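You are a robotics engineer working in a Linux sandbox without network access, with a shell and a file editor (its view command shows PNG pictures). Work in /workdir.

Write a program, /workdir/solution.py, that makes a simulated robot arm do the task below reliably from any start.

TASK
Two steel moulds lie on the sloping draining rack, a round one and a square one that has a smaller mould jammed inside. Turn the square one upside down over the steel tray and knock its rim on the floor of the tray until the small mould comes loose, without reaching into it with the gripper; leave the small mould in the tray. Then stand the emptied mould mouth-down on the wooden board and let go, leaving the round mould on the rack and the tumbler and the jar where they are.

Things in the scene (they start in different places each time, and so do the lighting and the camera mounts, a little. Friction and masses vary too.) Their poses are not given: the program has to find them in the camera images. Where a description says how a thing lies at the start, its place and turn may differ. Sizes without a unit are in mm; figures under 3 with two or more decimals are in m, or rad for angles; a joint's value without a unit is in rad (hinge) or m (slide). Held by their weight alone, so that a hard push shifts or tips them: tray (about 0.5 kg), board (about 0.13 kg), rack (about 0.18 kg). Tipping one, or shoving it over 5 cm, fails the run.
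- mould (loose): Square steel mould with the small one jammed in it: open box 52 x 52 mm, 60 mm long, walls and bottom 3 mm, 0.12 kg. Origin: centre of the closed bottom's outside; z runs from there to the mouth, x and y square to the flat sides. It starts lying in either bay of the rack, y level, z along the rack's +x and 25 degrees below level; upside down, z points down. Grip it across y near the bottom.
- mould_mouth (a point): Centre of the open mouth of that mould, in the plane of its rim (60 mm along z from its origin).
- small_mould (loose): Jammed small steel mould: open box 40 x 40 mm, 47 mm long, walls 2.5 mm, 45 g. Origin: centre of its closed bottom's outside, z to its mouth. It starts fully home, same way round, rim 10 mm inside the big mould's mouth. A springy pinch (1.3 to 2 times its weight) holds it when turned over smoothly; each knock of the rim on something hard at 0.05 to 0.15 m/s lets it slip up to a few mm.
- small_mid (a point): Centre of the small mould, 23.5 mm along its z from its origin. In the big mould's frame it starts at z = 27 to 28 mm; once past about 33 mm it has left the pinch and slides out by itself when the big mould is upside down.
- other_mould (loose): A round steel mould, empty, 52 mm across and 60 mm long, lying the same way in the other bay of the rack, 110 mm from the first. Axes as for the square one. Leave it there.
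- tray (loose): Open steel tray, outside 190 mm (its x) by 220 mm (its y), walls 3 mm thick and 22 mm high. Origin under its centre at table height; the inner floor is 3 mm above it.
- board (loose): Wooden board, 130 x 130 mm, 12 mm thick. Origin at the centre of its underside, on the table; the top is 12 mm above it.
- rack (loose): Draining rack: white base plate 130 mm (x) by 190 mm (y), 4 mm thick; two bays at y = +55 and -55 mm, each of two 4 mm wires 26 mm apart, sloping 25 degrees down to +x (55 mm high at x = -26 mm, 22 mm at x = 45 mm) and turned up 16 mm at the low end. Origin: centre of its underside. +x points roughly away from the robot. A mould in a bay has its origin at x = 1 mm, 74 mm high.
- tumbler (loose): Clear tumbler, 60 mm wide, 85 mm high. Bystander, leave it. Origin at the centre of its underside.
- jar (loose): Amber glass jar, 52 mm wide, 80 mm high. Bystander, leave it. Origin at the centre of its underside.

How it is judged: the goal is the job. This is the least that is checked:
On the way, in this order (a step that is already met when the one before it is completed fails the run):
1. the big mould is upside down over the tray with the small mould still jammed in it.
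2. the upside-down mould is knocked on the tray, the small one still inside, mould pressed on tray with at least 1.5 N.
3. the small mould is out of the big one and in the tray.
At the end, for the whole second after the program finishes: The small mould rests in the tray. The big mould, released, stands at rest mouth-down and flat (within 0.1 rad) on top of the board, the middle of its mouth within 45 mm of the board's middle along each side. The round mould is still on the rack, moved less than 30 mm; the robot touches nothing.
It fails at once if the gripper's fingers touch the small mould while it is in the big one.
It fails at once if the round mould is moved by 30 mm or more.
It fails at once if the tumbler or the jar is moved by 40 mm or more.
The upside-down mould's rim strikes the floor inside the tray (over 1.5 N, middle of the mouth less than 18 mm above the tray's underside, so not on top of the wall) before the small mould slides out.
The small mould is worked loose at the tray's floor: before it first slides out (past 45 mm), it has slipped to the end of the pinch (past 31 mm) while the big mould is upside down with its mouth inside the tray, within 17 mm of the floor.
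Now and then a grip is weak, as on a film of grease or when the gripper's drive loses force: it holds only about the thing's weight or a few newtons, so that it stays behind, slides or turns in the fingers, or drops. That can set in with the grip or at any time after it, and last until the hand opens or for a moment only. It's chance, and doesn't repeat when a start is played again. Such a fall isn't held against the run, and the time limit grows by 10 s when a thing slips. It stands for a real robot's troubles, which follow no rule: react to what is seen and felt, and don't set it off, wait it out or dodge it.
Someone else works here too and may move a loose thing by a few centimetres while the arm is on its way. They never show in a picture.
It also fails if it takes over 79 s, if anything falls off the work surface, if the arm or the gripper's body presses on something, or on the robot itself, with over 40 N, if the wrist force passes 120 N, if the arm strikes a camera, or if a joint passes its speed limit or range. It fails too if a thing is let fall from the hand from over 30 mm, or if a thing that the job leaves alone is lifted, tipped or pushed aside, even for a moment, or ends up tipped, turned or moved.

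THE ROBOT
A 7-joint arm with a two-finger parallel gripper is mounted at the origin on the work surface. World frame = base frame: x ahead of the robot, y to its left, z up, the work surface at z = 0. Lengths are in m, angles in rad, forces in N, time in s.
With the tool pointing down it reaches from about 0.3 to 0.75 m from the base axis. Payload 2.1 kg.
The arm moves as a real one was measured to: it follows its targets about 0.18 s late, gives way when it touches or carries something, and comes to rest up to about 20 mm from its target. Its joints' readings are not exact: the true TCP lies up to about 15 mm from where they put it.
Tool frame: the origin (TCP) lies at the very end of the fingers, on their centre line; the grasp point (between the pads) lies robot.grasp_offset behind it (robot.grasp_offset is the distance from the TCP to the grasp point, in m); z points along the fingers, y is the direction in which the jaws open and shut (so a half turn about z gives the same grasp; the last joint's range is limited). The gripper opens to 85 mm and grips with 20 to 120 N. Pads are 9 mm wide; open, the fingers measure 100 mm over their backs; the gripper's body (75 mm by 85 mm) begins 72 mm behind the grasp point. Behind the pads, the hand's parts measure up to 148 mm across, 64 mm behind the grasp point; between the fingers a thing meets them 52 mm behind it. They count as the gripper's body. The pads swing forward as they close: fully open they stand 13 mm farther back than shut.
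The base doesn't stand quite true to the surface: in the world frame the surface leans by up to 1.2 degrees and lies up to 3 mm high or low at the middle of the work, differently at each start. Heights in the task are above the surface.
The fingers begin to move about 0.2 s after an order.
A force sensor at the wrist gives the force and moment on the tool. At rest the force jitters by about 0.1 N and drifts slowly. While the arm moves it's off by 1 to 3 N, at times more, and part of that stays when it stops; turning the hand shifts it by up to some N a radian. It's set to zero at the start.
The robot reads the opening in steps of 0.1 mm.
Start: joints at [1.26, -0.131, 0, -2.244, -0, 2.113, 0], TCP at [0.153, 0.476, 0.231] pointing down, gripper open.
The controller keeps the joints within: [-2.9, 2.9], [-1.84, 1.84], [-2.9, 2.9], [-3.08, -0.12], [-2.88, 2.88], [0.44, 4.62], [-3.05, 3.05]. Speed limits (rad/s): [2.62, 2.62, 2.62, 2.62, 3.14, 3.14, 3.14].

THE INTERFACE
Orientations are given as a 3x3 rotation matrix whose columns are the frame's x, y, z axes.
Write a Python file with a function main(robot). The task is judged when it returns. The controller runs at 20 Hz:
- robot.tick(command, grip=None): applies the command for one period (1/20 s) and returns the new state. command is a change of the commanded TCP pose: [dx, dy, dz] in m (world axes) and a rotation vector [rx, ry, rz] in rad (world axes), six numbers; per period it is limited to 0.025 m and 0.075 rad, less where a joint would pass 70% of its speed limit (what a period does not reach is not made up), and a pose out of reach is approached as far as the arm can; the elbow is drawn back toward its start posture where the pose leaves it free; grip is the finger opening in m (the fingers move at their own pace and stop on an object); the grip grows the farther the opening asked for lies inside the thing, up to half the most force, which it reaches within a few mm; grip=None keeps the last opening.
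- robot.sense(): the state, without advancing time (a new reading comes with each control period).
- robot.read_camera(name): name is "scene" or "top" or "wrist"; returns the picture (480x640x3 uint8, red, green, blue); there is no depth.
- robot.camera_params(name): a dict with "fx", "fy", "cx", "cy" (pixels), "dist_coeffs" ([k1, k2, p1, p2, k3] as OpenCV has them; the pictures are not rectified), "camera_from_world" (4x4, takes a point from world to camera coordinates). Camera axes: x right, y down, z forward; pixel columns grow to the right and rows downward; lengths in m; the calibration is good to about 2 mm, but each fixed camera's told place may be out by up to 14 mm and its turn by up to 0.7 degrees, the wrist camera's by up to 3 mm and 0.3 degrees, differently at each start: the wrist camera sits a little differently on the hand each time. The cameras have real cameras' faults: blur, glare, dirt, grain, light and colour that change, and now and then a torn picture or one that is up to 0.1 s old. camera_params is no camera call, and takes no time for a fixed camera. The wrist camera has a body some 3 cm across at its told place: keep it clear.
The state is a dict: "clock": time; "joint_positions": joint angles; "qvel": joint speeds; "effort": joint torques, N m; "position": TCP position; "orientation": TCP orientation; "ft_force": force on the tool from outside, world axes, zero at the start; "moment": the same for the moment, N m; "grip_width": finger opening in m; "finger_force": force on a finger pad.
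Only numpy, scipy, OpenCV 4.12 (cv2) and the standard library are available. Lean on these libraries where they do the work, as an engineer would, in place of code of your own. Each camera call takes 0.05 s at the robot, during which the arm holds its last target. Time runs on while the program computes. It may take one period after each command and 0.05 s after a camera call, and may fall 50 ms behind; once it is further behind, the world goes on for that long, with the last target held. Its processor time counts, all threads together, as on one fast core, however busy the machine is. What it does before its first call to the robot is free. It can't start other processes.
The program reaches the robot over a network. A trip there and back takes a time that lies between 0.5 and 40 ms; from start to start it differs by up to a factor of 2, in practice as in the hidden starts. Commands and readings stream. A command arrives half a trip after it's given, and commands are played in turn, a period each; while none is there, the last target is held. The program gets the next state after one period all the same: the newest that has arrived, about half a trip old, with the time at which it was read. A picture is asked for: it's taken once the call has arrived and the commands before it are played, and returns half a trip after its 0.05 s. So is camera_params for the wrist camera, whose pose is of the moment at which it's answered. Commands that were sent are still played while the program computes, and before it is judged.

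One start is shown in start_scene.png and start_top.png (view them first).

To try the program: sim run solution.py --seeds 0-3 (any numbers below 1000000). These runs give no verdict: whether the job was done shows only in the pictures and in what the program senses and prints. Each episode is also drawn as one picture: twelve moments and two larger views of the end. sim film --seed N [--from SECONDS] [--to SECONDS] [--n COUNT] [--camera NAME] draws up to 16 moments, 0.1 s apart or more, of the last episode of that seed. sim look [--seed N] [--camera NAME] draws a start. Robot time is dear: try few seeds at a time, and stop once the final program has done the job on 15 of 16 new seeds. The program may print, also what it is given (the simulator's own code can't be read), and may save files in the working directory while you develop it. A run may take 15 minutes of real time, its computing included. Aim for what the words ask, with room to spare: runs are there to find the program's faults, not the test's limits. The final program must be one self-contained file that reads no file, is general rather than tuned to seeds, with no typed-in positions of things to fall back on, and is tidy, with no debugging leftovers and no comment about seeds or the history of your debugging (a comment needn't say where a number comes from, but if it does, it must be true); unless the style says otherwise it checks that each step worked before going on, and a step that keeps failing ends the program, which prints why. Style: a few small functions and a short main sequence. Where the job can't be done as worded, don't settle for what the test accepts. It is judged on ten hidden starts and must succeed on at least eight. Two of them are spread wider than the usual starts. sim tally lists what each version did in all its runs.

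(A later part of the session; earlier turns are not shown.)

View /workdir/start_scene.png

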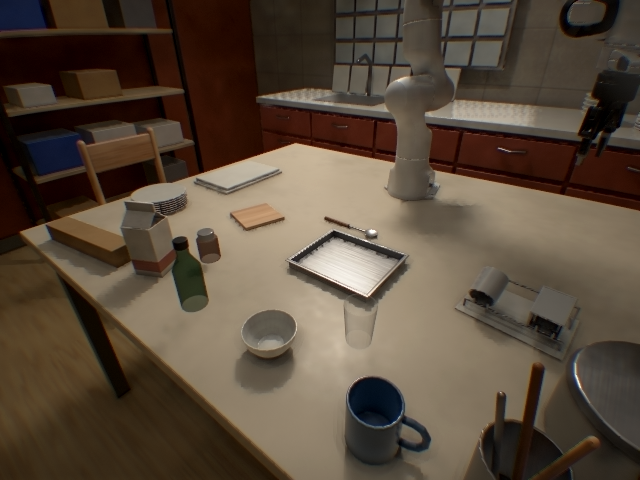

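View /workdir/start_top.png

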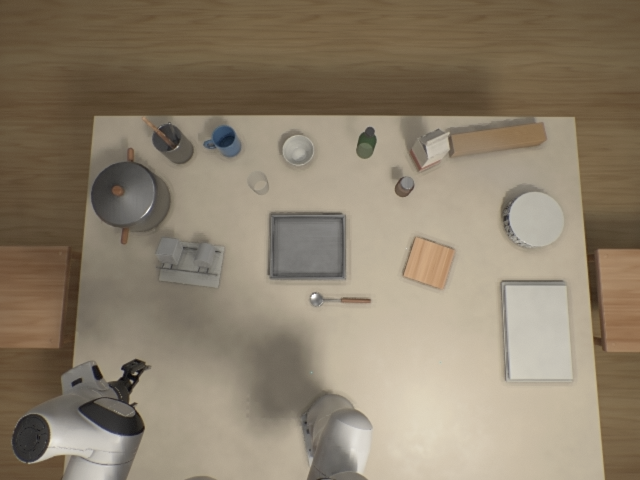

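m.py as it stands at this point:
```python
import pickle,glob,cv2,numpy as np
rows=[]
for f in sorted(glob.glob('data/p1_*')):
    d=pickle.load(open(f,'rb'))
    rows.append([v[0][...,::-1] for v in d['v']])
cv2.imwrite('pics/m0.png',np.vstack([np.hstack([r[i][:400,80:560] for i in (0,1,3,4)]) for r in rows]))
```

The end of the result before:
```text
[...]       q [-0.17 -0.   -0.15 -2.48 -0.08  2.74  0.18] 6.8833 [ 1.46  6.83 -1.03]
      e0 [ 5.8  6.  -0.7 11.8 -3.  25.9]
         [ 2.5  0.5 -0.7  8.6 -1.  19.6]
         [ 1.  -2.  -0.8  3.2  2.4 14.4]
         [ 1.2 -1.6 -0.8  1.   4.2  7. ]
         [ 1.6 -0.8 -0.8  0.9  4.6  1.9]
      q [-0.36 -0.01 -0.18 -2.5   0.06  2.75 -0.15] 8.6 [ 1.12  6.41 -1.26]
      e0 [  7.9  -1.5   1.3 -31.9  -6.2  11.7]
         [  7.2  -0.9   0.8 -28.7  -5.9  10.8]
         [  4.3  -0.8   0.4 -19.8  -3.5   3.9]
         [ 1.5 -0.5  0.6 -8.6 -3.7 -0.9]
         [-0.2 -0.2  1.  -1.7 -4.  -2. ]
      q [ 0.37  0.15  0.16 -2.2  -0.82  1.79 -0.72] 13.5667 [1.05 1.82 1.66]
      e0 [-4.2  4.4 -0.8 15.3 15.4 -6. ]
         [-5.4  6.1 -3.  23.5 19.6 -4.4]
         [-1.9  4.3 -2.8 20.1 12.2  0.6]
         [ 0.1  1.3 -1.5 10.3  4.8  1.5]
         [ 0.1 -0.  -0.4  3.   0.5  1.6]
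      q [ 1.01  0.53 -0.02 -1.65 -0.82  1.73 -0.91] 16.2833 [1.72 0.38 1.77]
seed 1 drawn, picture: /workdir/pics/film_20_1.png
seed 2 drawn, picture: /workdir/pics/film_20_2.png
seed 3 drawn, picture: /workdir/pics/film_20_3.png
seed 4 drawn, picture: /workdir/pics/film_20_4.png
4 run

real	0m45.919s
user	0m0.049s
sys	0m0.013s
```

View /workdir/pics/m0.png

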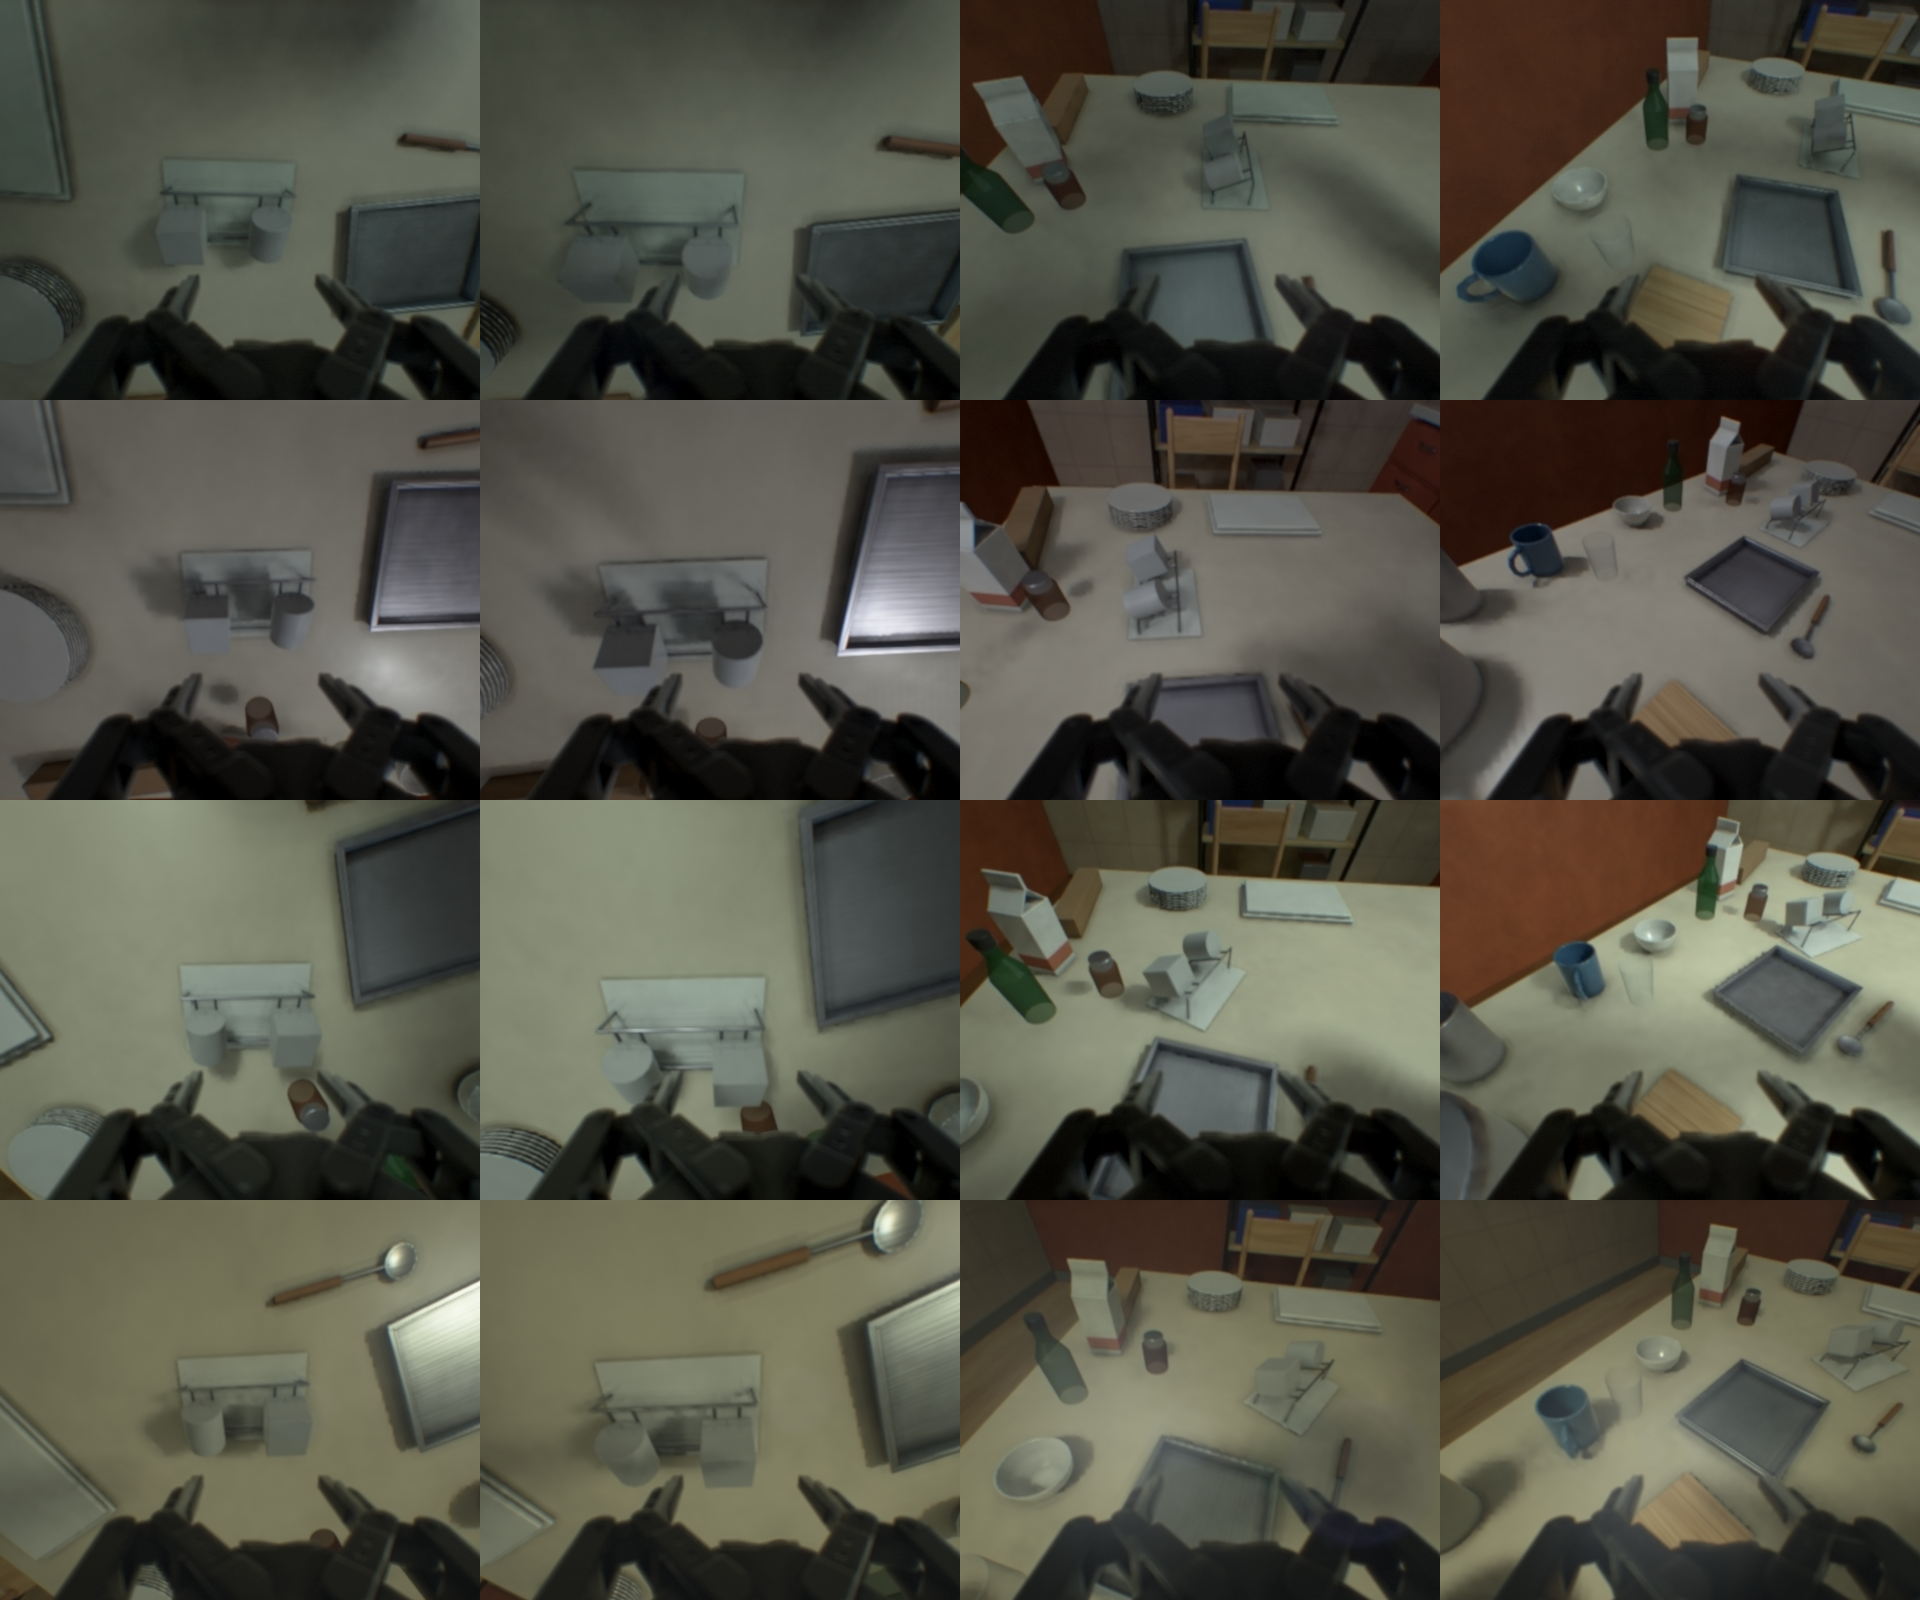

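```bash
cd /workdir; cat > vis.py <<'E'
import itertools
import cv2
import numpy as np
from scipy.spatial.transform import Rotation

cv2.setNumThreads(1)
DEG = np.pi / 180
UP = np.array([0.0, 0.0, 1.0])


def pose(xyz=(0, 0, 0), yaw=0.0, pitch=0.0):
    """4x4 pose: turned by yaw about z, then by pitch about its own y."""
    T = np.eye(4)
    T[:3, :3] = Rotation.from_euler("ZY", [yaw, pitch]).as_matrix()
    T[:3, 3] = xyz
    return T


def edge(a, b, face1=UP, face2=UP, step=0.007):
    """Samples along an edge: rows of point, direction and the normals of its two faces."""
    a, b = np.array(a, float), np.array(b, float)
    length = np.linalg.norm(b - a)
    n = max(1, round(length / step))
    return np.array([[a + (b - a) * (i + 0.5) / n, (b - a) / length, face1, face2] for i in range(n)])


def outline(sx, sy, z, face=UP, step=0.012):
    c = np.array([[1, 1], [-1, 1], [-1, -1], [1, -1]]) * [sx / 2, sy / 2]
    return np.vstack([edge([*c[i - 1], z], [*c[i], z], face, face, step) for i in range(4)])


def prism(sides, width, length):
    ang = 2 * np.pi * np.arange(sides) / sides
    normal = np.c_[np.cos(ang), np.sin(ang), 0 * ang]
    half = np.pi / sides
    corner = np.c_[np.cos(ang + half), np.sin(ang + half), 0 * ang] * width / 2 / np.cos(half)
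    parts = []
    for i in range(sides):
        a, b, top = corner[i - 1], corner[i], length * UP
        parts += [edge(a, b, normal[i], -UP), edge(a + top, b + top, normal[i], UP)]
        if sides == 4:
            parts.append(edge(a, a + top, normal[i - 1], normal[i]))
    return np.vstack(parts)


def placed(model, T):
    out = model @ T[:3, :3].T
    out[:, 0] += T[:3, 3]
    return out


MOULD = prism(4, 0.052, 0.060)
SMALL = prism(4, 0.040, 0.047)
ROUND = prism(20, 0.052, 0.060)
TRAY = np.vstack([outline(0.190, 0.220, 0.022), outline(0.184, 0.214, 0.022)])
BOARD = outline(0.130, 0.130, 0.012)
PLATE = outline(0.130, 0.190, 0.004)


def bay(side):
    return pose((0.001, 0.055 * side, 0.074), pitch=115 * DEG)


def rack_model(side):
    return np.vstack([PLATE, placed(MOULD, bay(side)), placed(ROUND, bay(-side))])


class View:
    def __init__(self, image, camera):
        self.camera = camera
        self.T = np.array(camera["camera_from_world"])
        self.eye = np.linalg.inv(self.T)[:3, 3]
        log = np.log(cv2.GaussianBlur(image.astype("f4"), (0, 0), 1.0) + 8)
        self.blue = log[..., 2] - log[..., 0]
        both = np.dstack([log.mean(2), 2 * cv2.GaussianBlur(self.blue, (0, 0), 1.0)])
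        gx, gy = (cv2.Sobel(both, -1, *d) / 8 for d in ((1, 0), (0, 1)))
        power = (gx * gx + gy * gy).sum(2)
        noise = np.sqrt(np.median(power))
        ridge = cv2.Canny(*((g * 100 / noise).clip(-2e4, 2e4).astype("i2") for g in (gx, gy)), 100, 200, L2gradient=True) > 0
        field = np.dstack([(gx * gx - gy * gy).sum(2), 2 * (gx * gy).sum(2)])
        field *= (ridge / (power + (2.5 * noise) ** 2))[..., None]
        self.fields = {s: cv2.GaussianBlur(field, (0, 0), s) * s * 2.5 for s in (1, 2, 3)}
        self.field=field

    def project(self, points):
        c = points @ self.T[:3, :3].T.astype("f4") + self.T[:3, 3].astype("f4")
        z = np.maximum(c[..., 2], 1e-3)
        x, y = c[..., 0] / z, c[..., 1] / z
        cam = self.camera
        k1, k2, _, _, k3 = map(float, cam["dist_coeffs"])
        r = np.minimum(x * x + y * y, 2)
        g = 1 + r * (k1 + r * (k2 + r * k3))
        return np.stack([cam["fx"] * x * g + cam["cx"], cam["fy"] * y * g + cam["cy"]], -1).astype("f4")

    def score(self, model, poses, blur):
        m = model.astype("f4").reshape(-1, 3) @ poses[:, :3, :3].transpose(0, 2, 1).astype("f4")
        m = m.reshape(len(poses), -1, 4, 3)
        points = m[:, :, 0] + poses[:, None, :3, 3].astype("f4")
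        sight = self.eye.astype("f4") - points
        seen = ((m[:, :, 2] * sight).sum(-1) > 0) | ((m[:, :, 3] * sight).sum(-1) > 0)
        uv = self.project(points)
        tx, ty = np.moveaxis(self.project(points + 0.002 * m[:, :, 1]) - uv, -1, 0)
        f = cv2.remap(self.fields[blur], uv, None, cv2.INTER_LINEAR)
        match = (f[..., 0] * (ty * ty - tx * tx) - f[..., 1] * 2 * tx * ty) / (tx * tx + ty * ty + 1e-6)
        return (match.clip(-0.3, 1) * seen).sum(1) / np.maximum(seen.sum(1), 1)


def shifted(T, steps):
    """Poses near T: each step is a shift and a turn about T's origin, in world axes"""
    out = np.repeat(T[None], len(steps), 0)
    out[:, :3, :3] = Rotation.from_rotvec(steps[:, 3:]).as_matrix() @ T[:3, :3]
    out[:, :3, 3] += steps[:, :3]
    return out


def fit(view, model, guess, reach, rng=np.random.default_rng(0), n=1500):
    reach = np.array(reach)
    steps = rng.uniform(-1, 1, (n, 6)) * reach
    for k, blur in enumerate((3, 3, 3, 2, 2, 1, 1, 1, 1)):
        scores = view.score(model, shifted(guess, steps), blur)
        best = steps[np.argsort(-scores)[:12]]
        spread = np.minimum(reach / 3, [0.005] * 3 + [0.05] * 3) * 0.75 ** k
        steps = np.vstack([best, (np.repeat(best, 14, 0) + rng.normal(size=(168, 6)) * spread).clip(-reach, reach)])
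    return shifted(guess, best[:1])[0], scores.max()
E
cat > t3.py <<'E'
from vis import *
import pickle,glob,time
def draw(v,img,model,T,col=(0,0,255),S=2):
    m=placed(model,T);s=v.eye-m[:,0];seen=((m[:,2]*s).sum(1)>0)|((m[:,3]*s).sum(1)>0)
    for p in v.project(m[seen,0]): cv2.circle(img,tuple(((p+.5)*S).astype(int)),1,col,-1)
def big(im,S=2): return cv2.resize(np.clip(im[...,::-1]*(130/np.median(im[:300])),0,255).astype('u1'),None,fx=S,fy=S)
if __name__=='__main__':
  rows=[]
  for f in sorted(glob.glob('data/p1_*')):
    d=pickle.load(open(f,'rb'));g=pose((*d['r'][:2],0),d['r'][2]);row=[]
    for im,p,s in d['v'][:3]:
        t0=time.time();v=View(im,p);t1=time.time()
        res=[fit(v,rack_model(sd),g,(.05,.05,.02,0,0,.2)) for sd in(1,-1)]
        k=int(res[1][1]>res[0][1]);T=res[k][0];t2=time.time();sd=(1,-1)[k]
        M,sc=fit(v,MOULD,T@bay(sd),(.006,.006,.003,.05,.05,.05),n=200)
        print([round(float(r[1]),2) for r in res],(T[:3,3]*1000).round(1),round(np.arctan2(T[1,0],T[0,0]),3),((M-T@bay(sd))[:3,3]*1000).round(1),round(sc,2),round(t1-t0,3),round(t2-t1,2))
        b=big(im);draw(v,b,rack_model(sd),T);row.append(b[250:680,350:950])
    e=cv2.resize((np.linalg.norm(v.field,axis=2)*255).astype('u1'),None,fx=2,fy=2);row[1]=np.dstack([e]*3)[250:680,350:950]
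    rows.append(np.hstack(row))
  cv2.imwrite('pics/m0.png',np.vstack(rows))
E
OMP_NUM_THREADS=1 python3 t3.py
```

View /workdir/pics/m0.png

```text
Traceback (most recent call last):
  File "/workdir/t3.py", line 12, in <module>
    t0=time.time();v=View(im,p);t1=time.time()
                     ~~~~^^^^^^
  File "/workdir/vis.py", line 79, in __init__
    ridge = cv2.Canny(*((g * 100 / noise).clip(-2e4, 2e4).astype("i2") for g in (gx, gy)), 100, 200, L2gradient=True) > 0
            ~~~~~~~~~^^^^^^^^^^^^^^^^^^^^^^^^^^^^^^^^^^^^^^^^^^^^^^^^^^^^^^^^^^^^^^^^^^^^^^^^^^^^^^^^^^^^^^^^^^^^^^^^
cv2.error: OpenCV(4.12.0) /io/opencv/modules/imgproc/src/canny.cpp:864: error: (-215:Assertion failed) _dx.type() == CV_16SC1 || _dx.type() == CV_16SC3 in function 'Canny'
```

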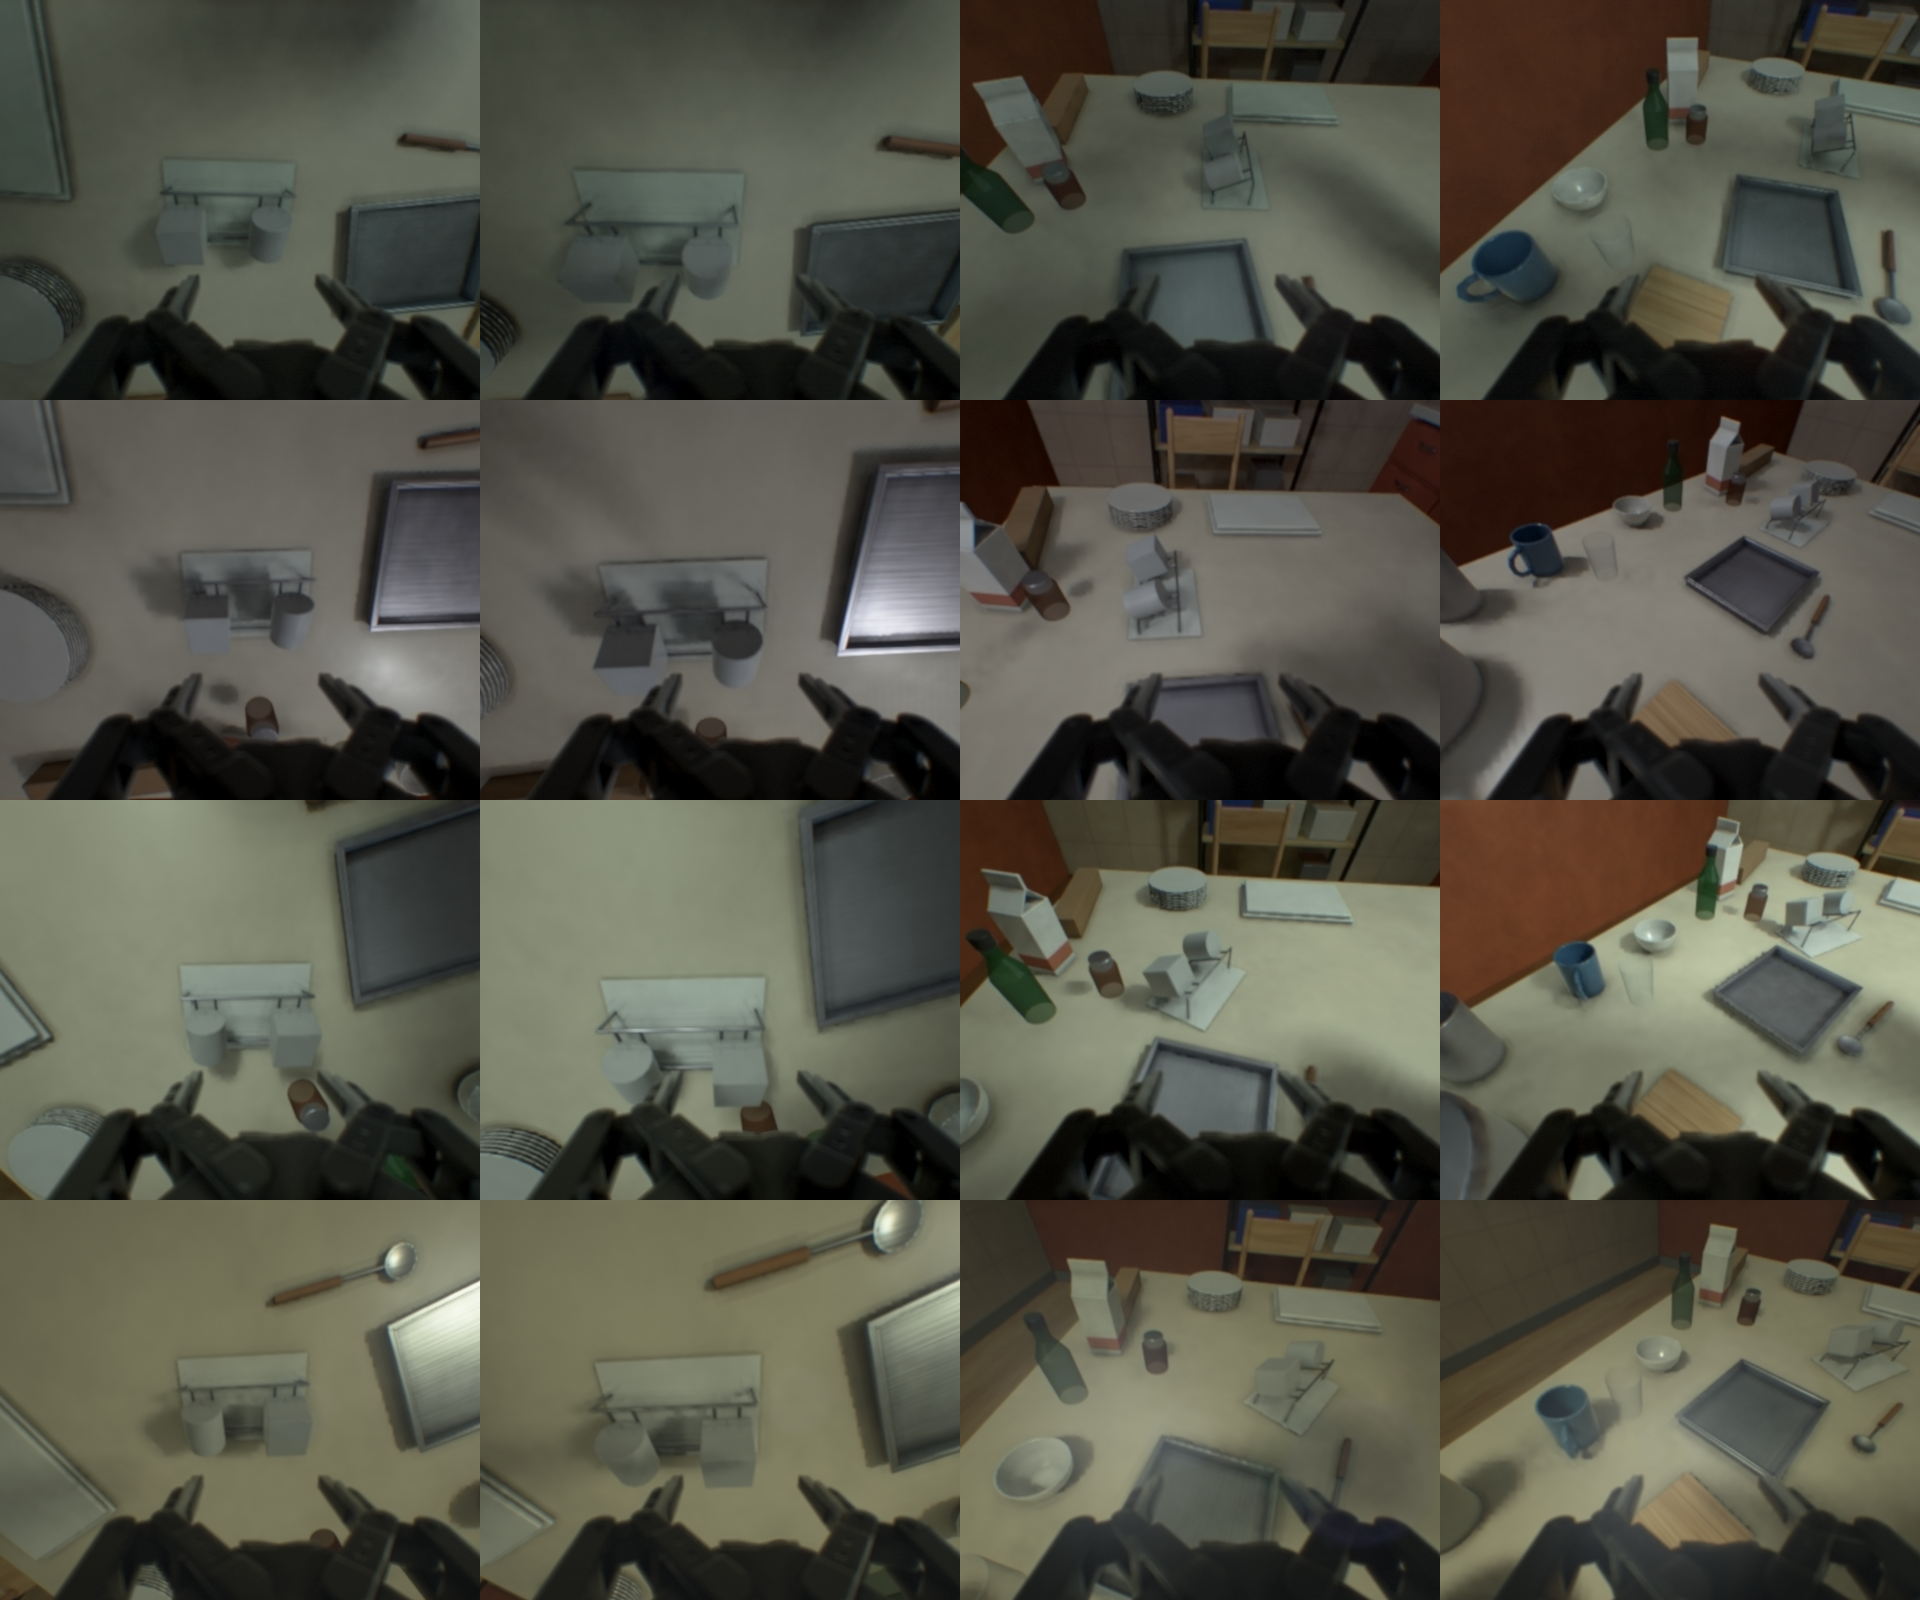

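```bash
cd /workdir; sed -i 's/both = np.dstack.*/both = np.dstack([log.mean(2), 2 * cv2.GaussianBlur(self.blue, (0, 0), 1.0), log[..., 1] - log.mean(2)])/' vis.py; OMP_NUM_THREADS=1 python3 t3.py
```

View /workdir/pics/m0.png

```text
[0.22, 0.38] [ 410.9 -304.3   10.1] 0.066 [ 0.3 -0.  -0.6] 0.5 0.125 0.31
[0.22, 0.34] [ 409.2 -300.7   14.1] 0.072 [ 0.3  0.7 -0.6] 0.47 0.094 0.32
[0.18, 0.37] [ 407.2 -303.6    7.3] 0.078 [-0.8 -0.   2.8] 0.52 0.094 0.31
[0.19, 0.33] [ 539.1 -294.4   -2.8] 0.063 [-2.5  0.7  2.2] 0.46 0.087 0.27
[0.25, 0.36] [ 538.2 -291.     2. ] 0.052 [-0.2  0.9  1.6] 0.47 0.092 0.29
[0.21, 0.36] [ 540.2 -289.3   -7.5] 0.055 [-1.  -0.8  3. ] 0.48 0.115 0.31
[0.32, 0.24] [ 507.5 -234.6   15.2] -0.442 [ 0.9 -0.2 -3. ] 0.43 0.087 0.29
[0.43, 0.24] [ 512.6 -229.6   10.7] -0.414 [ 1.8 -0.4 -2.7] 0.61 0.083 0.31
[0.3, 0.28] [ 502.8 -233.4   13.9] -0.431 [ 4.6  1.3 -3. ] 0.33 0.097 0.32
[0.4, 0.27] [ 390.4 -229.7   -2.2] -0.567 [ 0.4  0.6 -1.9] 0.46 0.097 0.31
[0.43, 0.21] [ 388. -225.    3.] -0.568 [-1.6  0.7  1.2] 0.62 0.089 0.3
[0.45, 0.27] [ 389.1 -226.3    0.9] -0.559 [-1.9  0.4  1. ] 0.51 0.086 0.31
```

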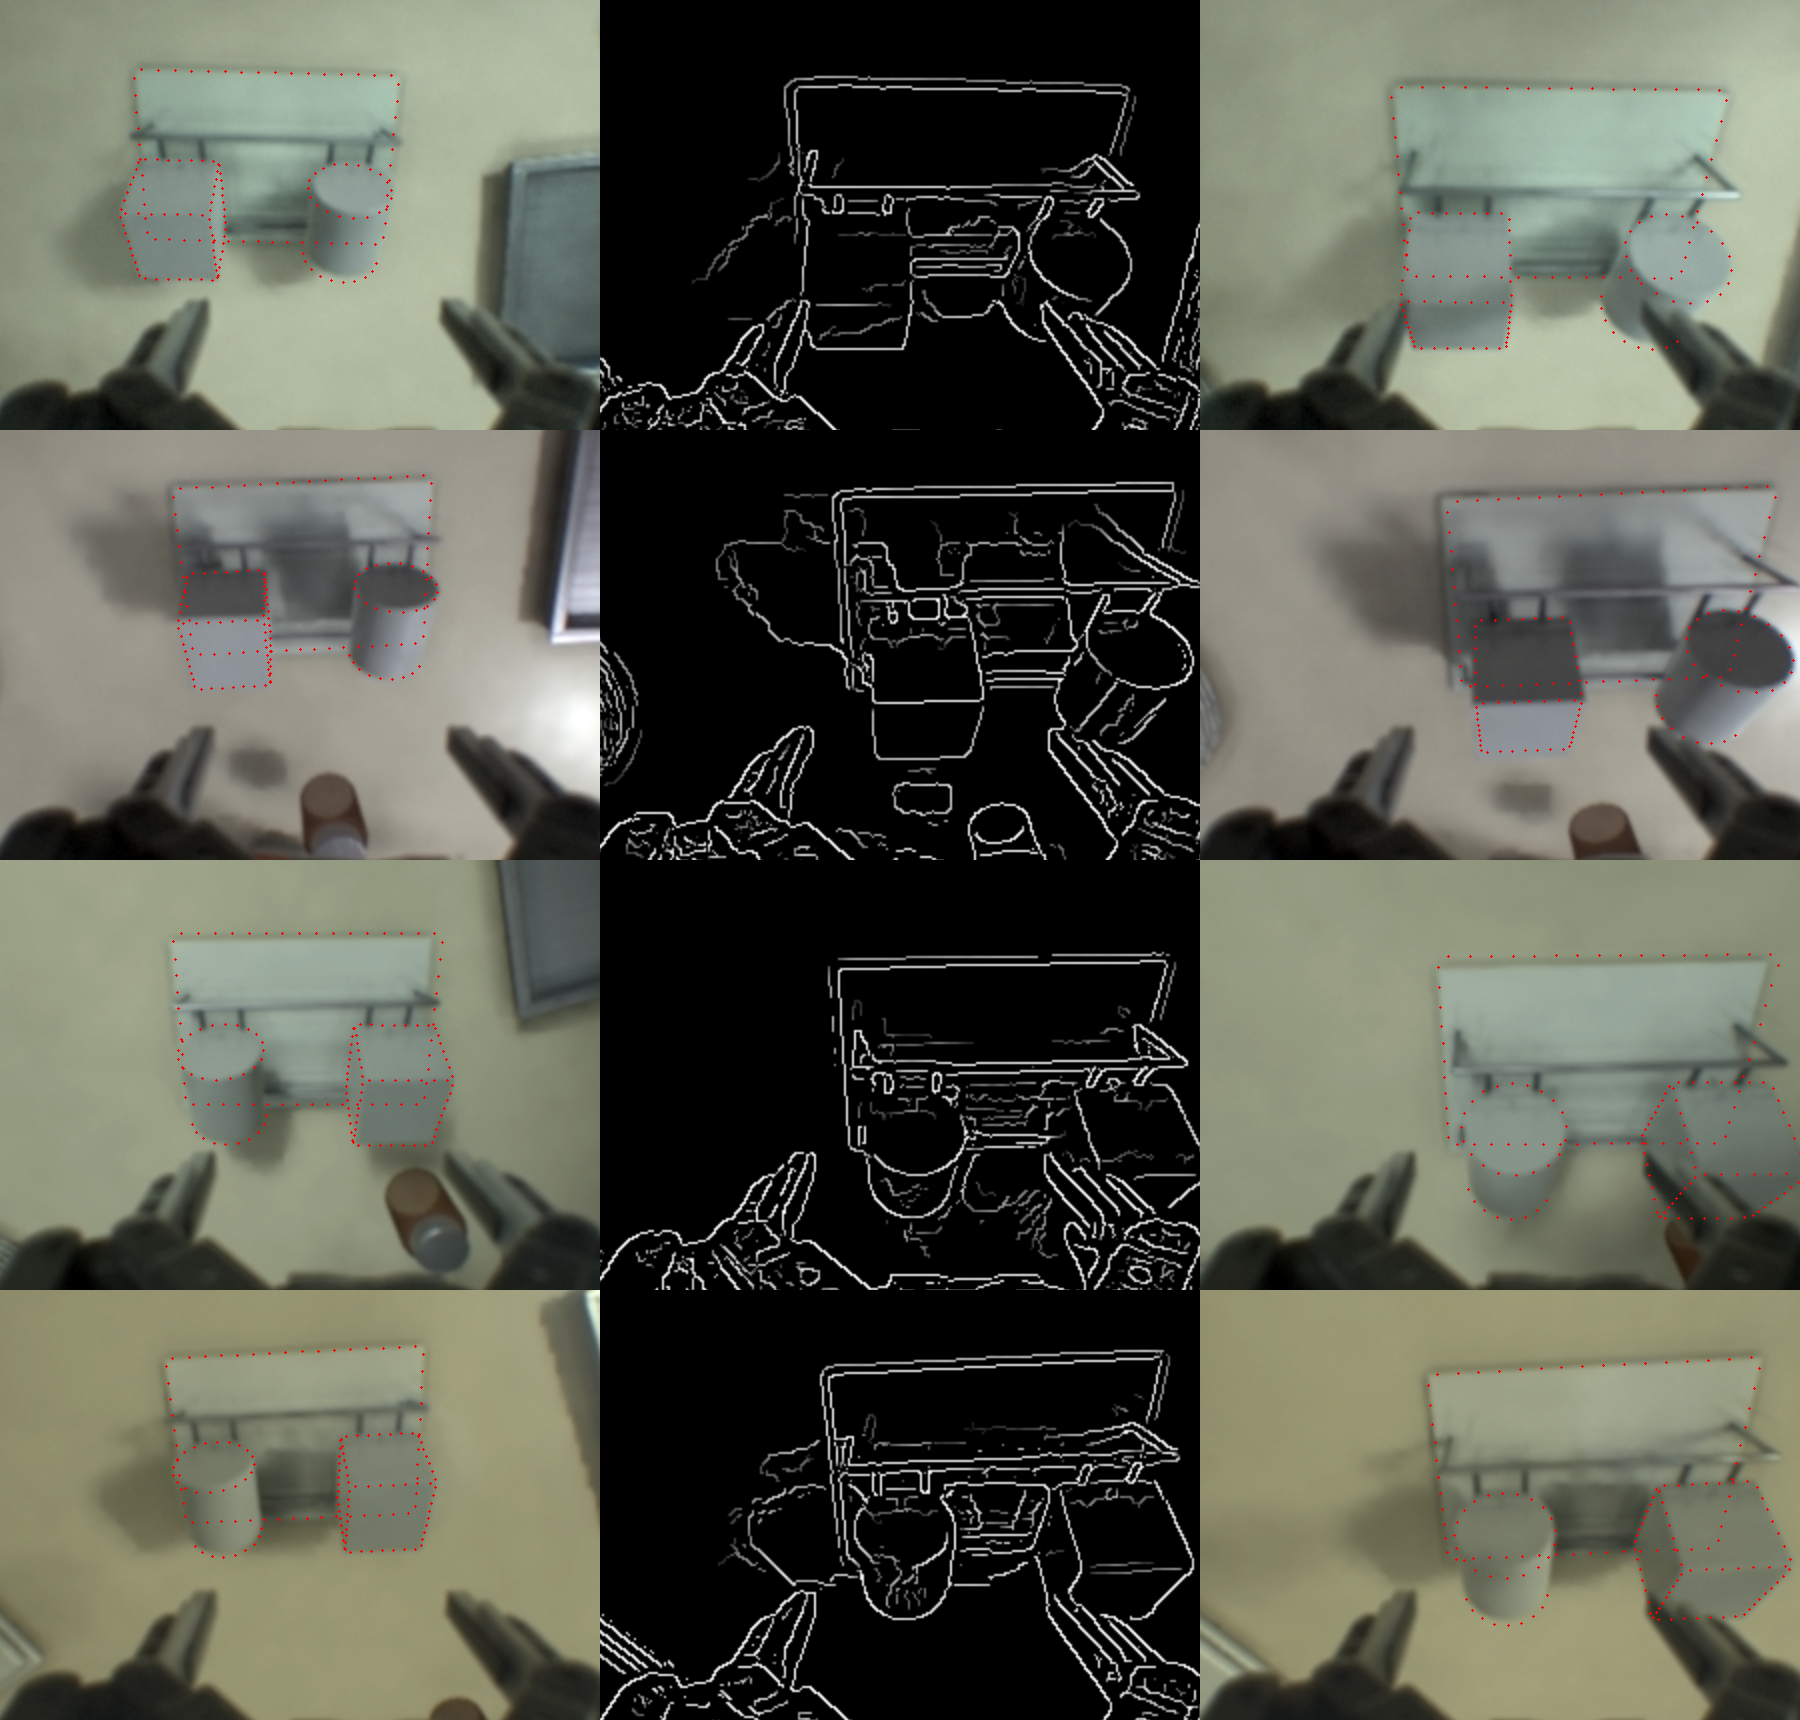

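```bash
cd /workdir; python3 - <<'E'
s=open('vis.py').read()
s=s[:s.index('def fit(')]
s=s.replace("from scipy.spatial","from scipy.optimize import differential_evolution\nfrom scipy.spatial")
s=s.replace('''    return np.vstack([PLATE, placed(MOULD''','''    near = PLATE[PLATE[:, 0, 0] < -0.03][::2]
    return np.vstack([near, placed(MOULD''')
s+='''
def fit(view, model, guess, reach, tries=1500):
    """The pose within reach (x, y, z, rx, ry, rz) of guess at which model best fits the picture, and its score."""
    reach = np.maximum(reach, 1e-6)
    steps = np.random.default_rng(0).uniform(-1, 1, (tries, 6)) * reach
    steps = steps[np.argsort(-view.score(model, shifted(guess, steps), 3))[:40]]
    for blur in (3, 1):
        found = differential_evolution(
            lambda s: -view.score(model, shifted(guess, s.T), blur), np.c_[-reach, reach], init=steps,
            maxiter=18, tol=0, mutation=(0.4, 0.9), recombination=0.9, polish=False, vectorized=True, updating="deferred", seed=0)
        steps = found.population
    return shifted(guess, found.x[None])[0], -found.fun
'''
open('vis.py','w').write(s)
E
python3 -c "import scipy;print(scipy.__version__)"; OMP_NUM_THREADS=1 python3 t3.py
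cat > t4.py <<'E'
import pickle,glob,numpy as np
for f in sorted(glob.glob('data/p1_*')):
    L=pickle.load(open(f,'rb'))['log'];P=np.array([l[0] for l in L]);M=np.array([l[3]['position'] for l in L])
    print([round(float(np.sqrt(((P[:len(P)-k]-M[k:])**2).sum(1).mean()))*1000,1) for k in range(8)])
E
python3 t4.py
```

```text
1.16.1
[37.3, 29.5, 21.7, 14.5, 9.6, 11.1, 17.3, 25.1]
[36.2, 28.0, 20.0, 12.8, 9.1, 12.6, 19.9, 28.1]
[34.0, 26.2, 18.5, 11.4, 7.2, 10.8, 18.0, 25.9]
[32.0, 24.5, 17.1, 10.6, 8.0, 12.3, 19.3, 27.1]
Traceback (most recent call last):
  File "/workdir/t3.py", line 15, in <module>
    M,sc=fit(v,MOULD,T@bay(sd),(.006,.006,.003,.05,.05,.05),n=200)
         ~~~^^^^^^^^^^^^^^^^^^^^^^^^^^^^^^^^^^^^^^^^^^^^^^^^^^^^^^
TypeError: fit() got an unexpected keyword argument 'n'
```

```bash
cd /workdir; sed -i 's/,n=200/,200/' t3.py; OMP_NUM_THREADS=1 python3 t3.py
cat > ctl.py <<'E'


def survey(view, size, height, colour, taken):
    cell = 0.004
    X, Y = np.meshgrid(np.arange(0.1, 0.95, cell), np.arange(-0.7, 0.7, cell), indexing="ij")
    tint = colour * cv2.remap(view.blue, view.project(np.dstack([X, Y, 0 * X + height])), None, cv2.INTER_LINEAR)
    gx, gy = cv2.Sobel(tint, -1, 0, 1) / 8, cv2.Sobel(tint, -1, 1, 0) / 8
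    free = (np.abs(np.hypot(X, Y) - 0.56) < 0.27) & (X > 0.2)
    for other in taken:
        free &= np.hypot(X - other[0, 3], Y - other[1, 3]) > 0.13
    offsets = np.moveaxis(np.mgrid[-40:41, -40:41], 0, -1) * cell
    yaws = np.arange(-55, 56, 5) * DEG
    scores = np.zeros((len(yaws), *X.shape))
    for score, yaw in zip(scores, yaws):
        axes = pose(yaw=yaw)[:2, :2]
        local = offsets @ axes
        for i in (0, 1):
            across, along = local[..., i], local[..., 1 - i]
            kernel = -np.sign(across) * np.exp(-((abs(across) - size[i] / 2) / 0.004) ** 2) * (abs(along) < size[1 - i] / 2)
            slope = np.tanh((axes[0, i] * gx + axes[1, i] * gy) / 0.012)
            score += cv2.filter2D(slope.astype("f4"), -1, kernel / abs(kernel).sum()) * free / 2
    k, i, j = np.unravel_index(scores.argmax(), scores.shape)
    return pose((X[i, j], Y[i, j], 0), yaws[k])


def gap(goal, now):
    return np.r_[goal[:3, 3] - now[:3, 3], Rotation.from_matrix(goal[:3, :3] @ now[:3, :3].T).as_rotvec()]


def raised(T, height):
    return pose(height * UP) @ T


def heading(T):
    return np.arctan2(-T[0, 1], T[1, 1])


class Arm:
    def __init__(self, robot):
        self.robot = robot
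        self.state = robot.sense()
        self.trail = [self.tcp]

    @property
    def tcp(self):
        T = pose(self.state["position"])
        T[:3, :3] = self.state["orientation"]
        return T

    @property
    def goal(self):
        return self.trail[-1]

    def tick(self, step=np.zeros(6), gain=0.0, grip=None):
        self.trail = self.trail[-3:] + [shifted(self.goal, step[None])[0]]
        self.state = self.robot.tick(step + gain * gap(self.trail[0], self.tcp), grip)

    def wait(self, seconds, grip=None):
        for _ in range(round(seconds * 20)):
            self.tick(grip=grip)

    def move(self, goal, speed=0.3, within=None):
        whole = gap(goal, self.goal)
        seconds = 1.5 * max(np.linalg.norm(whole[:3]) / speed, np.linalg.norm(whole[3:]) / 0.9, 0.15)
        t = np.linspace(0, 1, round(seconds * 20) + 1)
        for part in np.diff(t * t * (3 - 2 * t)):
            self.tick(part * whole, gain=0.12 if speed <= 0.1 else 0)
        if within:
            for n in range(30):
                off = gap(goal, self.tcp)
                if n > 5 and np.linalg.norm(off[:3]) < within and np.linalg.norm(off[3:]) < 10 * within:
                    break
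                self.tick(gain=0.15 * (n > 2 or speed <= 0.1))

    def look(self, name="wrist"):
        if name == "wrist":
            self.wait(0.15)
        return View(self.robot.read_camera(name), self.robot.camera_params(name))

    def touch_down(self, depth):
        zero = []
        for n in range(round(depth / 0.0012)):
            self.tick(np.r_[-0.0012 * UP, 0, 0, 0], gain=np.array([.1, .1, 0, .1, .1, .1]))
            force = self.state["ft_force"][2]
            zero.append(force)
            if n > 6 and force - np.median(zero[-14:]) > 4:
                return self.tcp[2, 3]
        raise RuntimeError('no floor')


def grasp_frame(lean, offset):
    """tool in mould frame"""
    return pose((0, 0, 0.018), pitch=lean) @ pose(yaw=np.pi) @ pose((0, 0, offset))


def mouth_down(xyz, yaw):
    return pose(np.add(xyz, 0.06 * UP), yaw, np.pi)


def in_hand(arm, hold):
    view = arm.look()
    M, s = fit(view, MOULD, arm.tcp @ hold, (.012, .012, .012, .25, .25, .25))
    h = np.linalg.inv(arm.tcp) @ M
    print('held', (gap(h, hold) * 1000).round(), round(s, 2), arm.state['grip_width'], arm.state['finger_force'], arm.state['clock'])
    return h


def main(robot):
    np.set_printoptions(suppress=True, precision=3, linewidth=200)
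    arm = Arm(robot)
    top = arm.look("top")
    tray = survey(top, (0.19, 0.22), 0.02, 1, [])
    board = survey(top, (0.13, 0.13), 0.012, -1, [tray])
    rack = survey(top, (0.13, 0.19), 0.004, 1, [tray, board])
    arm.move(rack @ pose((0.04, 0, 0.19), pitch=175 * DEG) @ pose(yaw=np.pi), within=0.02)
    view = arm.look()
    fits = {s: fit(view, rack_model(s), rack, (.07, .07, .02, 0, 0, .2), 2500) for s in (1, -1)}
    side = max(fits, key=lambda s: fits[s][1])
    rack = fits[side][0]
    print('rack', rack[:3, 3], side, [f[1] for f in fits.values()])
    grasp = grasp_frame(50 * DEG, robot.grasp_offset)
    arm.move(raised(rack @ bay(side) @ grasp, 0.07), within=0.004)
    view = arm.look()
    rack, s = fit(view, rack_model(side), rack, (.04, .04, .01, 0, 0, .15))
    mould, s2 = fit(view, MOULD, rack @ bay(side), (.005, .005, .002, .04, .04, .04), 200)
    print('rack', rack[:3, 3], s, s2, gap(mould, rack @ bay(side)))
    arm.move(mould @ grasp, 0.08, within=0.002)
    arm.look()
    arm.wait(1.0, grip=0.03)
    hold = np.linalg.inv(arm.tcp) @ mould
    in_hand(arm, hold)
    arm.move(raised(arm.goal, 0.09), 0.1)
    arm.wait(.2)
    in_hand(arm, hold)
    way = np.sign(board[1, 3] - rack[1, 3])

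    def over(thing, height, back=0):
        yaw = np.arctan2(thing[1, 3], thing[0, 3]) - way * np.pi / 2
        return mouth_down(thing[:3, 3] + height * UP + back * pose(yaw=yaw)[:3, 0], yaw) @ np.linalg.inv(hold)

    arm.move(over(tray, 0.12, 0.08), within=0.02)
    in_hand(arm, hold)
    tray, s = fit(arm.look(), TRAY, tray, (.07, .07, .02, 0, 0, .2), 2500)
    print('tray', tray[:3, 3], s)
    arm.move(over(tray, 0.03), 0.1, within=0.003)
    floor = arm.touch_down(0.06)
    print('floor', floor, arm.goal[2, 3], over(tray, 0.003)[2, 3])
    arm.move(raised(arm.goal, floor - arm.goal[2, 3] + 0.024), 0.1, within=0.003)
    for k in range(10):
        for v in [-.004] + [-.007] * 4 + [0, 0, .003, .005, .006, .006, .006, .004, .002] + [0] * 6:
            arm.tick(np.r_[v * UP, 0, 0, 0])
        if k % 3 == 0:
            in_hand(arm, hold)
    spot = arm.tcp @ hold
    arm.move(raised(arm.goal, 0.05), 0.05)
    arm.move(over(tray, 0.085, 0.06), within=0.01)
    in_hand(arm, hold)
    small, s = fit(arm.look(), SMALL, pose((*spot[:2, 3], tray[2, 3] + 0.05), heading(spot), np.pi), (.012, .012, .006, 0, 0, .2))
    print('small', s)
    arm.move(over(board, 0.10, 0.08), within=0.02)
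    board, s = fit(arm.look(), BOARD, board, (.07, .07, .02, 0, 0, .2), 2500)
    print('board', board[:3, 3], s)
    arm.move(over(board, 0.035), 0.1, within=0.003)
    in_hand(arm, hold)
    floor = arm.touch_down(0.06)
    print('floor', floor, arm.goal[2, 3], over(board, 0.012)[2, 3])
    arm.wait(0.8, grip=0.085)
    arm.move(raised(arm.goal, 0.08), 0.1, within=0.02)
    arm.look()
E
cat > rec.py <<'E'


# ---- development recorder ----
import pickle as _pk, time as _tm, traceback as _tb
_D = {'ticks': [], 'views': [], 'fits': []}
_main, _fit, _View = main, fit, View
class View(_View):
    def __init__(self, image, camera, *a, **k):
        super().__init__(image, camera, *a, **k)
        self.idx = len(_D['views']); _D['views'].append((image, camera, _D['ticks'][-1][2] if _D['ticks'] else None))
def fit(view, model, guess, reach, *a, **k):
    r = _fit(view, model, guess, reach, *a, **k)
    _D['fits'].append((view.idx, model, guess, reach, r)); return r
class _R:
    def __init__(s, r): s.r = r
    def __getattr__(s, n): return getattr(s.r, n)
    def tick(s, c, grip=None):
        st = s.r.tick(c, grip); _D['ticks'].append((np.array(c), grip, st)); return st
def main(robot):
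    try: _main(_R(robot))
    except Exception: print(_tb.format_exc())
    name = 'data/r_%d.pkl' % (_tm.time_ns() // 10**6 % 10**9); print(name)
    _pk.dump(_D, open(name, 'wb'))
E
cat > show.py <<'E'
import sys,pickle,cv2,numpy as np
from vis import View,placed
from t3 import draw,big
tiles=[]
for f in sys.argv[1:]:
    D=pickle.load(open(f,'rb'))
    for i,(im,cam,st) in enumerate(D['views']):
        if cam['fx']>300: continue
        v=View(im,cam);b=big(im);txt='%.1f'%st['clock']
        for k,(idx,model,g,reach,r) in enumerate([x for x in D['fits'] if x[0]==i]):
            draw(v,b,model,r[0],[(0,0,255),(0,255,0),(255,0,0),(0,255,255)][k%4]);txt+=' %.2f'%r[1]
        b=cv2.resize(b[160:760,340:1000],None,fx=.7,fy=.7,interpolation=cv2.INTER_AREA);cv2.putText(b,txt,(5,20),0,.6,(255,255,255),2);tiles.append(b)
while len(tiles)%4:tiles.append(0*tiles[0])
cv2.imwrite('pics/m0.png',np.vstack([np.hstack(tiles[i:i+4]) for i in range(0,len(tiles),4)]))
E
cat vis.py ctl.py rec.py > dev.py; sim run dev.py --seeds 1-2
```

```text
[0.22, 0.41] [ 410.5 -304.6    9.8] 0.075 [ 1.  -0.2 -2.1] 0.5 0.102 0.29
[0.22, 0.35] [ 409.4 -300.5   14.1] 0.069 [ 1.6 -0.8 -2.7] 0.46 0.078 0.24
[0.2, 0.4] [ 406.4 -304.     8. ] 0.084 [1.1 0.2 0.1] 0.51 0.079 0.26
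[0.2, 0.4] [ 538.8 -294.4   -2.4] 0.061 [-2.4  0.9  3. ] 0.47 0.079 0.26
[0.23, 0.38] [ 539.  -291.     1.2] 0.05 [-1.2  1.1  3. ] 0.47 0.078 0.25
[0.2, 0.43] [ 539.3 -290.6   -5.5] 0.049 [-1.4  0.5  3. ] 0.55 0.078 0.24
[0.38, 0.21] [ 507.9 -234.2   13.9] -0.443 [ 1.2 -0.2 -3. ] 0.44 0.069 0.24
[0.45, 0.24] [ 509.3 -228.4   13. ] -0.431 [ 2.5 -0.9 -3. ] 0.62 0.07 0.24
[0.32, 0.22] [ 504.2 -232.8   12.9] -0.438 [ 3.9  1.1 -3. ] 0.34 0.073 0.24
[0.46, 0.24] [ 390.1 -229.    -3.2] -0.581 [ 0.8 -0.3  0.5] 0.42 0.059 0.19
[0.47, 0.21] [ 388.5 -224.6   -0.4] -0.588 [-2.   0.3  3. ] 0.62 0.059 0.23
[0.47, 0.22] [ 387.3 -224.4    1.4] -0.59 [-0.8 -0.7  0.2] 0.5 0.081 0.27
seed 1: ran (48.58 s, 2.08 s of it while the program computed)
  peaks (forces smoothed over 0.04 s; joint_speed as a share of its limit): {'wrist_N': 6.53, 'joint_speed': 0.44}
  printed:
    rack [ 0.412 -0.305  0.009] -1 [np.float64(0.13167802128223105), np.float64(0.40656918612393467)]
    rack [ 0.406 -0.304  0.009] 0.46500831521967406 0.5970317192797391 [-0.     0.     0.002 -0.024  0.012 -0.017]
    held [  -8.    3.    4.  174. -186. -211.] 0.46 0.050673 62.416723114438355 10.575
    held [  -8.    3.   -3.  166.  220. -206.] 0.4 0.050673 62.36430977471173 12.425
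    held [  0.   1.   4.  84. -83. -59.] 0.54 0.050673 62.34451944474131 16.125
    tray [0.469 0.002 0.013] 0.31370470417079643
    floor 0.03645409625353463 0.021886217706100025 0.0464862177061001
    held [   0.    1.    1.   51.   29. -147.] 0.43 0.050673 62.4407833814621 24.875
    held [   1.    2.    2.  129.    7. -124.] 0.46 0.050673 62.334820087999105 28.2
    held [  -0.    3.   -0.  135.    1. -136.] 0.45 0.050673 62.346974685788155 31.5333
    held [  -1.    3.   -1.  137.    2. -139.] 0.45 0.050673 62.35235501546413 34.8917
    held [  1.   0.   4.  72. -86. -69.] 0.53 0.050673 62.340396610088646 37.5667
    small 0.11316629973324863
    board [0.587 0.248 0.012] 0.22841232473200018
    held [  16.   -1.   -1.  104. -141. -328.] 0.32 0.050673 62.346630259417 42.3833
    floor 0.04510321834065682 0.02598808295758783 0.05458808295758786
    data/r_223188615.pkl
seed 2: ran (45.71 s, 2.33 s of it while the program computed)
  peaks (forces smoothed over 0.04 s; joint_speed as a share of its limit): {'wrist_N': 5.7, 'joint_speed': 0.45}; upsets: ['tray was moved 19 mm at 15.1 s']
  printed:
    rack [ 0.389 -0.228 -0.001] 1 [np.float64(0.4724715696562321), np.float64(0.2151436062034117)]
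    rack [ 0.389 -0.224 -0.001] 0.4369394856114541 0.5627587516352816 [-0.002 -0.001  0.002  0.014 -0.029  0.031]
    held [   0.    1.   -3.  -20. -278.  -25.] 0.51 0.050806000000000004 62.43824623525143 11.3333
    held [  -0.    2.   -4.   36. -237.  -44.] 0.52 0.050806000000000004 62.42610537319382 13.1917
    held [ -0.   1.   0. 102. -97. -72.] 0.51 0.050806000000000004 62.3545462940275 16.1083
    tray [ 0.547  0.075 -0.006] 0.4204077080114564
    floor 0.031112217823535848 0.01732255562290385 0.02752255562290386
    held [ -1.   2.   1.  87. -90. -83.] 0.47 0.050806000000000004 62.45074147341015 23.2917
    held [ -1.   2.   0.  83. -96. -87.] 0.48 0.050806000000000004 62.4094271449475 26.6
    held [ -1.   2.   1. 101. -95. -84.] 0.48 0.050806000000000004 62.41851010605213 29.8917
    held [ -1.   2.  -0.  82. -98. -96.] 0.49 0.050806000000000004 62.42402010220758 33.1833
    held [  1.   1.   4. 103. -70. -74.] 0.48 0.050806000000000004 62.4242751618015 35.7667
    small 0.18594663793390448
    board [0.559 0.319 0.01 ] 0.19904942946000534
    held [   5.    3.   10.  -42. -320.   40.] 0.76 0.050806000000000004 62.48968882571553 39.8667
    floor 0.0449879467648248 0.03269194189079392 0.05289194189079392
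    data/r_223176357.pkl
seed 1 drawn, picture: /workdir/pics/film_22_1.png
seed 2 drawn, picture: /workdir/pics/film_22_2.png
2 run
```

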